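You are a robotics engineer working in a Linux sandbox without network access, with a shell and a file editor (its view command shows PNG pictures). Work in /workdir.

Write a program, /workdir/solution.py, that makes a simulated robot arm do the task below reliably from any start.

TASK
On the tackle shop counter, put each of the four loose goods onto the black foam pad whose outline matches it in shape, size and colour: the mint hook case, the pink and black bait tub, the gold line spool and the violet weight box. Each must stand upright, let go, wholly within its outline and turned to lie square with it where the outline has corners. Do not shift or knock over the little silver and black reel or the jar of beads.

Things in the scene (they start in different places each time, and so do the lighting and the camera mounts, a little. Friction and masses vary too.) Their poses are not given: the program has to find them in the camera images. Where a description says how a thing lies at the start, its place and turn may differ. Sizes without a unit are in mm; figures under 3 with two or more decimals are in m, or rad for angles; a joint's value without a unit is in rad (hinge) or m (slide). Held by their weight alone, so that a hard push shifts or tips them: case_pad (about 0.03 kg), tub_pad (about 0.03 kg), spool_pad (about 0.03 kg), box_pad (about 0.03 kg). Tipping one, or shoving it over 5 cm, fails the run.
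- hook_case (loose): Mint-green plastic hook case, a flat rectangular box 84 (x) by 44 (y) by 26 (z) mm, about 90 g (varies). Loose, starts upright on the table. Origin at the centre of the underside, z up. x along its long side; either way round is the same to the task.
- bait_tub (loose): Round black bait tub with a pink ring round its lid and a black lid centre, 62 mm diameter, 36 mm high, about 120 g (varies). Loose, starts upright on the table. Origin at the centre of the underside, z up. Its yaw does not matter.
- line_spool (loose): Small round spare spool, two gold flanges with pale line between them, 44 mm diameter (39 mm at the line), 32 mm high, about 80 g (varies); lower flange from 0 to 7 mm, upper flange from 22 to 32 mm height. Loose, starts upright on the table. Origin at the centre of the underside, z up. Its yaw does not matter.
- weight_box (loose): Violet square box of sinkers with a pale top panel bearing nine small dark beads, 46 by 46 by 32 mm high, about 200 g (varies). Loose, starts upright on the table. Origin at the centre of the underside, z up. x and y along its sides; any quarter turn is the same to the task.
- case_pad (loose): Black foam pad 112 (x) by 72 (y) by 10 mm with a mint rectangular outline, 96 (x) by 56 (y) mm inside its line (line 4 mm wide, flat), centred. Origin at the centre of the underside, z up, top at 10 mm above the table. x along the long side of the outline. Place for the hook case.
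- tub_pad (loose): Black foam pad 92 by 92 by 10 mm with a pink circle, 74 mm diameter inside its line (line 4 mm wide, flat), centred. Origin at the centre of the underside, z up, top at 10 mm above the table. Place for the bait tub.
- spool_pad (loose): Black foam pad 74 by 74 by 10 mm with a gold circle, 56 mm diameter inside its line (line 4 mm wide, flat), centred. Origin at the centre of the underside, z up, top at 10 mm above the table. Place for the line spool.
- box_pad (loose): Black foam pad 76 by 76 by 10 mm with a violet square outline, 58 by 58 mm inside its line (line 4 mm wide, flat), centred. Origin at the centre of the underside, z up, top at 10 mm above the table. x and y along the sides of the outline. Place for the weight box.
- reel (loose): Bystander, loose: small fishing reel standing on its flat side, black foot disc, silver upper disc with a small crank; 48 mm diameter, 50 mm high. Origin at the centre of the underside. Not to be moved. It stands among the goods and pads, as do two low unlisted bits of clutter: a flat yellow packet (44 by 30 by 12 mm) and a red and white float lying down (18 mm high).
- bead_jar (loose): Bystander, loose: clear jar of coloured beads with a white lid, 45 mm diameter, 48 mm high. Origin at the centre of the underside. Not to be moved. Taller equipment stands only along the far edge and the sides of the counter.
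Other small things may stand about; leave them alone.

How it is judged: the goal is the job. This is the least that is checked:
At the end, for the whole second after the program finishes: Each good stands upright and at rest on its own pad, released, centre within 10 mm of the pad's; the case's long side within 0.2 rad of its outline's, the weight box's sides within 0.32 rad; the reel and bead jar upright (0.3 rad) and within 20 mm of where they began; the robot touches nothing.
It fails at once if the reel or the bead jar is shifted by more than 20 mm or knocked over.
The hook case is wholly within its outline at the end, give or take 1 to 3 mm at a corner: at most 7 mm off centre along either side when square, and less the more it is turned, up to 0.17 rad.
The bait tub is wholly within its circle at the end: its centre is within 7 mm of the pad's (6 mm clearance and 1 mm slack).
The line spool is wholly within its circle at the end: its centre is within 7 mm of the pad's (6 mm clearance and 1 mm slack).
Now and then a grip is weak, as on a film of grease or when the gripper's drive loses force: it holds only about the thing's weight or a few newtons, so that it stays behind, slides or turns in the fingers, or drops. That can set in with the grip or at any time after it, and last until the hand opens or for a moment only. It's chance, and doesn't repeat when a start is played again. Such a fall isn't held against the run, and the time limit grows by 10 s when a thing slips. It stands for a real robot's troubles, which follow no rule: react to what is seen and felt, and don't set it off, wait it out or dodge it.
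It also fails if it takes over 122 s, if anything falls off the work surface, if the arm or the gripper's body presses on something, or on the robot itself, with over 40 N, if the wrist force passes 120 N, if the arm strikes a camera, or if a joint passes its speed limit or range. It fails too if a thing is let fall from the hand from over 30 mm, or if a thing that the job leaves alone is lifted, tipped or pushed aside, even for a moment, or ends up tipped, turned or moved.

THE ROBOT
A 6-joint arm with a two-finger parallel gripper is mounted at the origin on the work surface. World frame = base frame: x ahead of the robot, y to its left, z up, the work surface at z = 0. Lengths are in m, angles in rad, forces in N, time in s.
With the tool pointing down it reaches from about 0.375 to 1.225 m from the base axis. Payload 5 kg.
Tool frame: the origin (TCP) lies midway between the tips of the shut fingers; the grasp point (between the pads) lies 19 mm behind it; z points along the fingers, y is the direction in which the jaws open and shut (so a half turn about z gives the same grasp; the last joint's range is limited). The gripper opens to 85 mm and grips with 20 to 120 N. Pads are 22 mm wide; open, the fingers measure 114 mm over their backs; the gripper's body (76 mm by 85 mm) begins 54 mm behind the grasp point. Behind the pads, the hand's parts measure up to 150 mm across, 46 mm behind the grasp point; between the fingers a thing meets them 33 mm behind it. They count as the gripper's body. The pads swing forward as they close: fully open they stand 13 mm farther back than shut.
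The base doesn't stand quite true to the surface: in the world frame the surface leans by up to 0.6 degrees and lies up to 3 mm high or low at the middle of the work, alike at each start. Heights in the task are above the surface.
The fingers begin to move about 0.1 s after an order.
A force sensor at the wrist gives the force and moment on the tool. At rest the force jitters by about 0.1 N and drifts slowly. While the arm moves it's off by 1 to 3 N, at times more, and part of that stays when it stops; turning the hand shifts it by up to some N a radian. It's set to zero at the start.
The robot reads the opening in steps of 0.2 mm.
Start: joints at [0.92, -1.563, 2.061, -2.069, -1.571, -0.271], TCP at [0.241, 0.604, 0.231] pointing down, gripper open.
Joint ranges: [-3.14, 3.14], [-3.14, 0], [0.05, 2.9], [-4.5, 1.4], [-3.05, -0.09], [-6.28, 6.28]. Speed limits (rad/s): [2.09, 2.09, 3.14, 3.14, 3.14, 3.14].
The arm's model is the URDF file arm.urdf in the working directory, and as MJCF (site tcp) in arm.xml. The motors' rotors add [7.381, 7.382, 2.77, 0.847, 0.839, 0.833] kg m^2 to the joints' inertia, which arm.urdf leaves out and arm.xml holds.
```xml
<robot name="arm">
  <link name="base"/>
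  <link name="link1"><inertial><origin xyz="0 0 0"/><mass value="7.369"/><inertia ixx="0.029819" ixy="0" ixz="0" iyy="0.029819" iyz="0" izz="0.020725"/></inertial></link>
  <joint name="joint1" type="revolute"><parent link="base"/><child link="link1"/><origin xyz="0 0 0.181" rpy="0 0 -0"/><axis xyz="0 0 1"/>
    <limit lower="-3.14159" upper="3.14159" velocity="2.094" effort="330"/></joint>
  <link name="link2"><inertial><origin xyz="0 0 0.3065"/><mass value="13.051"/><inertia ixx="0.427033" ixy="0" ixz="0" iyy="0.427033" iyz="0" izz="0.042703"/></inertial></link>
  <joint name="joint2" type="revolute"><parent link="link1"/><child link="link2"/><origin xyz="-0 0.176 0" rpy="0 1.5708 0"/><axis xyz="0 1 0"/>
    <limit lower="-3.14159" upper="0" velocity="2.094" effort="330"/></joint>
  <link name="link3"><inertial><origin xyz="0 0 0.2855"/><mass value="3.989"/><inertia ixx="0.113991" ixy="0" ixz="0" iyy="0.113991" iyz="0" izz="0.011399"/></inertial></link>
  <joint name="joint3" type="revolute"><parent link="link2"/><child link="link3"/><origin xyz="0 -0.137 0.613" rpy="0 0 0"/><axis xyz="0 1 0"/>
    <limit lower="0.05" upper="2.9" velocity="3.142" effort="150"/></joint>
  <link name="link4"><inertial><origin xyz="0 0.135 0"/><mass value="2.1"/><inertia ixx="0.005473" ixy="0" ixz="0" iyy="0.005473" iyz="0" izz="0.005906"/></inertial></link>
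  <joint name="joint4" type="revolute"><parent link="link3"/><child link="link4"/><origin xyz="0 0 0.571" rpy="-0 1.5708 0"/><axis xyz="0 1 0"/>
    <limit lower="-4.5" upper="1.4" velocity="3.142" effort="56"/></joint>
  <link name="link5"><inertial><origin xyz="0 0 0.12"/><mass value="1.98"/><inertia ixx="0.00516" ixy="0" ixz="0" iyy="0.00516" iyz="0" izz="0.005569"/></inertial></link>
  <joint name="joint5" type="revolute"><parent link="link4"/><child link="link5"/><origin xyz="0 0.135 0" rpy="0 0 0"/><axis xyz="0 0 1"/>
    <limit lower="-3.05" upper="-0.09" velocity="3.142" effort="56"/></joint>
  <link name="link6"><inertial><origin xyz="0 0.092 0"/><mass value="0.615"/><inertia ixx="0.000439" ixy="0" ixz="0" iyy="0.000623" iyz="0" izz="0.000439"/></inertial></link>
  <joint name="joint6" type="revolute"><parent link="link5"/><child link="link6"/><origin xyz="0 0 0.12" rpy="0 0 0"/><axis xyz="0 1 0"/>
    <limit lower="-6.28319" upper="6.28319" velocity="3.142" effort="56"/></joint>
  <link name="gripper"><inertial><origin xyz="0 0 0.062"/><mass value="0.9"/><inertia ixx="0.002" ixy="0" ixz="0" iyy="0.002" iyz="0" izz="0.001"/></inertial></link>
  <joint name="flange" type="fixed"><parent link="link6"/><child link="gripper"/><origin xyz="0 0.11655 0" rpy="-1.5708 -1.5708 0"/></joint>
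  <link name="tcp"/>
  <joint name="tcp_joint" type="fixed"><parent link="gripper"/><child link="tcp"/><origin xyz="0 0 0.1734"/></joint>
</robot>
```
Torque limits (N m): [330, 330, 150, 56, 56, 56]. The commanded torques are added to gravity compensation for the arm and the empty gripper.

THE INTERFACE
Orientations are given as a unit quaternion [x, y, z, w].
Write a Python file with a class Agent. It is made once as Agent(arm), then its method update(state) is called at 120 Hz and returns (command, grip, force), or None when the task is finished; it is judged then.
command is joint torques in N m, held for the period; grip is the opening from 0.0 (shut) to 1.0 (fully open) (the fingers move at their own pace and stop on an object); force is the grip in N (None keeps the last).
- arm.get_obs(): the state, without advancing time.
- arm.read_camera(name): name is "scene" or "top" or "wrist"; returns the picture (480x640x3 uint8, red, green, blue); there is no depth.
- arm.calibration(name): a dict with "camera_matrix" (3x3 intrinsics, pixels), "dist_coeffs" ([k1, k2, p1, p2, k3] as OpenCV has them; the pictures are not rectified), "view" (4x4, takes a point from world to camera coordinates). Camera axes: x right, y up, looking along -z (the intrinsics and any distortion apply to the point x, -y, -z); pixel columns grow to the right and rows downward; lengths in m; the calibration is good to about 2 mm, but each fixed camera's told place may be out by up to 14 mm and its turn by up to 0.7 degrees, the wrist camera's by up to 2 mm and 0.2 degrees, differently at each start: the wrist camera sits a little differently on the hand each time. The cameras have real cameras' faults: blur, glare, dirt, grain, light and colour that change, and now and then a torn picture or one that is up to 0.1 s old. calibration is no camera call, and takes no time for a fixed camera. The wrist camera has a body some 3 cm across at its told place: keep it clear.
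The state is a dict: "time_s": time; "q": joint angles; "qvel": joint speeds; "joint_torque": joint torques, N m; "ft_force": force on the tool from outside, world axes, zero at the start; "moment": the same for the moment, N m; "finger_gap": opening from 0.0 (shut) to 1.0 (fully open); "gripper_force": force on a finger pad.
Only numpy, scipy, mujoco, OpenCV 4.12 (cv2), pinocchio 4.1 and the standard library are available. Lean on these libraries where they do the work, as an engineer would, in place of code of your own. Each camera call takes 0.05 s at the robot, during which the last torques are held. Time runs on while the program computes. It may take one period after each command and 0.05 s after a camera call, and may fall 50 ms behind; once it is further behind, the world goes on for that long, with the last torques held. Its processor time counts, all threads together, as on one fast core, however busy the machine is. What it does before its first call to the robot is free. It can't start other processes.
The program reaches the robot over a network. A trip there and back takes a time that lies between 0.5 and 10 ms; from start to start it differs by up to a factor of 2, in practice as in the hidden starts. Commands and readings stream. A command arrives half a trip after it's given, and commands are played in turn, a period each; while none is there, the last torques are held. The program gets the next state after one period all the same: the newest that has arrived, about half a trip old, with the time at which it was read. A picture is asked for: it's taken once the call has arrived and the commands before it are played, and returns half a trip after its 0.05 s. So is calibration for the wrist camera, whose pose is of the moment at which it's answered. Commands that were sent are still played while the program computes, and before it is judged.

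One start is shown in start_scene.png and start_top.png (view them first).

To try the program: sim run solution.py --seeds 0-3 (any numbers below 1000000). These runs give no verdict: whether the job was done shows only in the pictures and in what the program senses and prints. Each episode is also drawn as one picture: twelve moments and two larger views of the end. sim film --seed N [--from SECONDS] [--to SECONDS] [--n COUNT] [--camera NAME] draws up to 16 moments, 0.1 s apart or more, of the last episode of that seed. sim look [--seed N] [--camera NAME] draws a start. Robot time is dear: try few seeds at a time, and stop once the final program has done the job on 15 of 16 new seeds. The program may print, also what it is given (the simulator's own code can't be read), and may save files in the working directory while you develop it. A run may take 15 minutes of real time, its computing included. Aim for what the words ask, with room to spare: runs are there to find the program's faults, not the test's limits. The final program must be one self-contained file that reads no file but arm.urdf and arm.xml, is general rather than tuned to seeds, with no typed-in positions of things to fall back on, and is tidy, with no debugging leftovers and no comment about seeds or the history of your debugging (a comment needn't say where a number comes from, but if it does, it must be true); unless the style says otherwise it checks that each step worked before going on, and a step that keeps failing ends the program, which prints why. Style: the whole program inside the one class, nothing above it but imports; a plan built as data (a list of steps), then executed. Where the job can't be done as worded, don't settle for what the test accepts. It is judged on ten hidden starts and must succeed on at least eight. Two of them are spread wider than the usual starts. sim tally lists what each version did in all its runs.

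View /workdir/start_scene.png

View /workdir/start_top.png

```bash
cd /workdir; ls -la; cat arm.xml; sim --help; nproc; python -V
```

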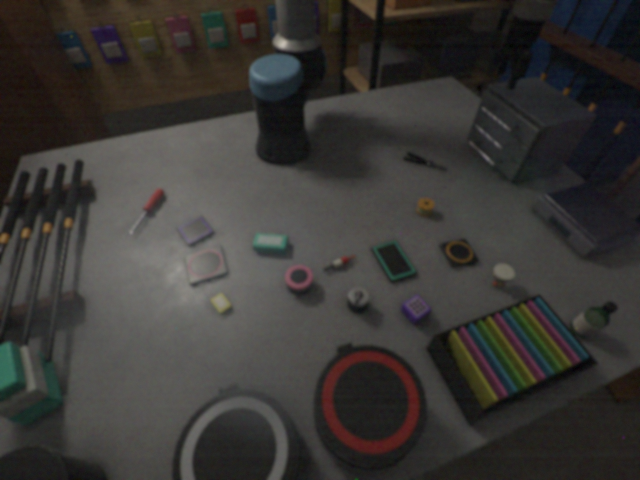

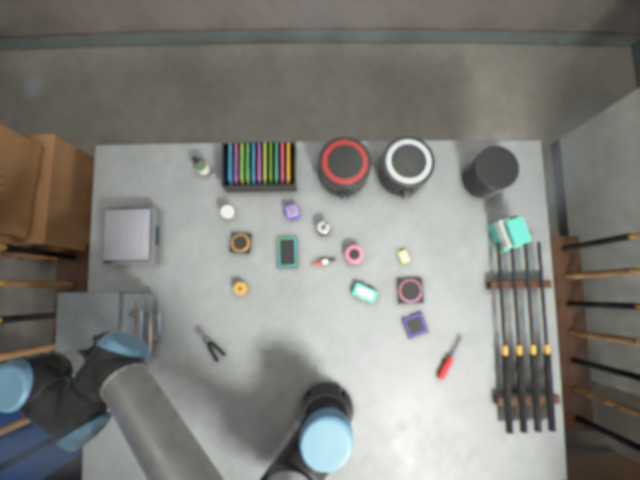

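```text
total 688
drwxr-xr-x  3 agent agent   4096 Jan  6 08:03 .
drwxr-xr-x 23 root  root    4096 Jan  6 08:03 ..
-rw-r--r--  1 agent agent   2861 Jan  1  1970 arm.urdf
-rw-r--r--  1 agent agent   1916 Jan  1  1970 arm.xml
drwxr-xr-x  2 agent agent   4096 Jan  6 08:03 pics
-rw-r--r--  1 agent agent 358996 Jan  1  1970 start_scene.png
-rw-r--r--  1 agent agent 322207 Jan  1  1970 start_top.png
<mujoco model="arm">
  <compiler angle="radian" eulerseq="XYZ"/>
  <worldbody>
    <body name="link1" pos="0 0 0.181" euler="0 0 -0">
      <joint name="joint1" axis="0 0 1" range="-3.14159 3.14159" armature="7.38"/>
      <inertial pos="0 0 0" mass="7.369" fullinertia="0.029819 0.029819 0.020725 0 0 0"/>
      <body name="link2" pos="-0 0.176 0" euler="0 1.5708 0">
        <joint name="joint2" axis="0 1 0" range="-3.14159 0" armature="7.38"/>
        <inertial pos="0 0 0.3065" mass="13.051" fullinertia="0.427033 0.427033 0.042703 0 0 0"/>
        <body name="link3" pos="0 -0.137 0.613" euler="0 0 0">
          <joint name="joint3" axis="0 1 0" range="0.05 2.9" armature="2.77"/>
          <inertial pos="0 0 0.2855" mass="3.989" fullinertia="0.113991 0.113991 0.011399 0 0 0"/>
          <body name="link4" pos="0 0 0.571" euler="-0 1.5708 0">
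            <joint name="joint4" axis="0 1 0" range="-4.5 1.4" armature="0.847"/>
            <inertial pos="0 0.135 0" mass="2.1" fullinertia="0.005473 0.005473 0.005906 0 0 0"/>
            <body name="link5" pos="0 0.135 0" euler="0 0 0">
              <joint name="joint5" axis="0 0 1" range="-3.05 -0.09" armature="0.839"/>
              <inertial pos="0 0 0.12" mass="1.98" fullinertia="0.00516 0.00516 0.005569 0 0 0"/>
              <body name="link6" pos="0 0 0.12" euler="0 0 0">
                <joint name="joint6" axis="0 1 0" range="-6.28319 6.28319" armature="0.833"/>
                <inertial pos="0 0.092 0" mass="0.615" fullinertia="0.000439 0.000623 0.000439 0 0 0"/>
                <body name="gripper" pos="0 0.11655 0" euler="-1.5708 -1.5708 0">
                  <inertial pos="0 0 0.062" mass="0.9" diaginertia="0.002 0.002 0.001"/>
                  <site name="tcp" pos="0 0 0.1734"/>
                </body>
              </body>
            </body>
          </body>
        </body>
      </body>
    </body>
  </worldbody>
</mujoco>usage: sim [-h] {run,look,film,tally} ...

positional arguments:
  {run,look,film,tally}

options:
  -h, --help            show this help message and exit
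4
Python 3.13.15
```

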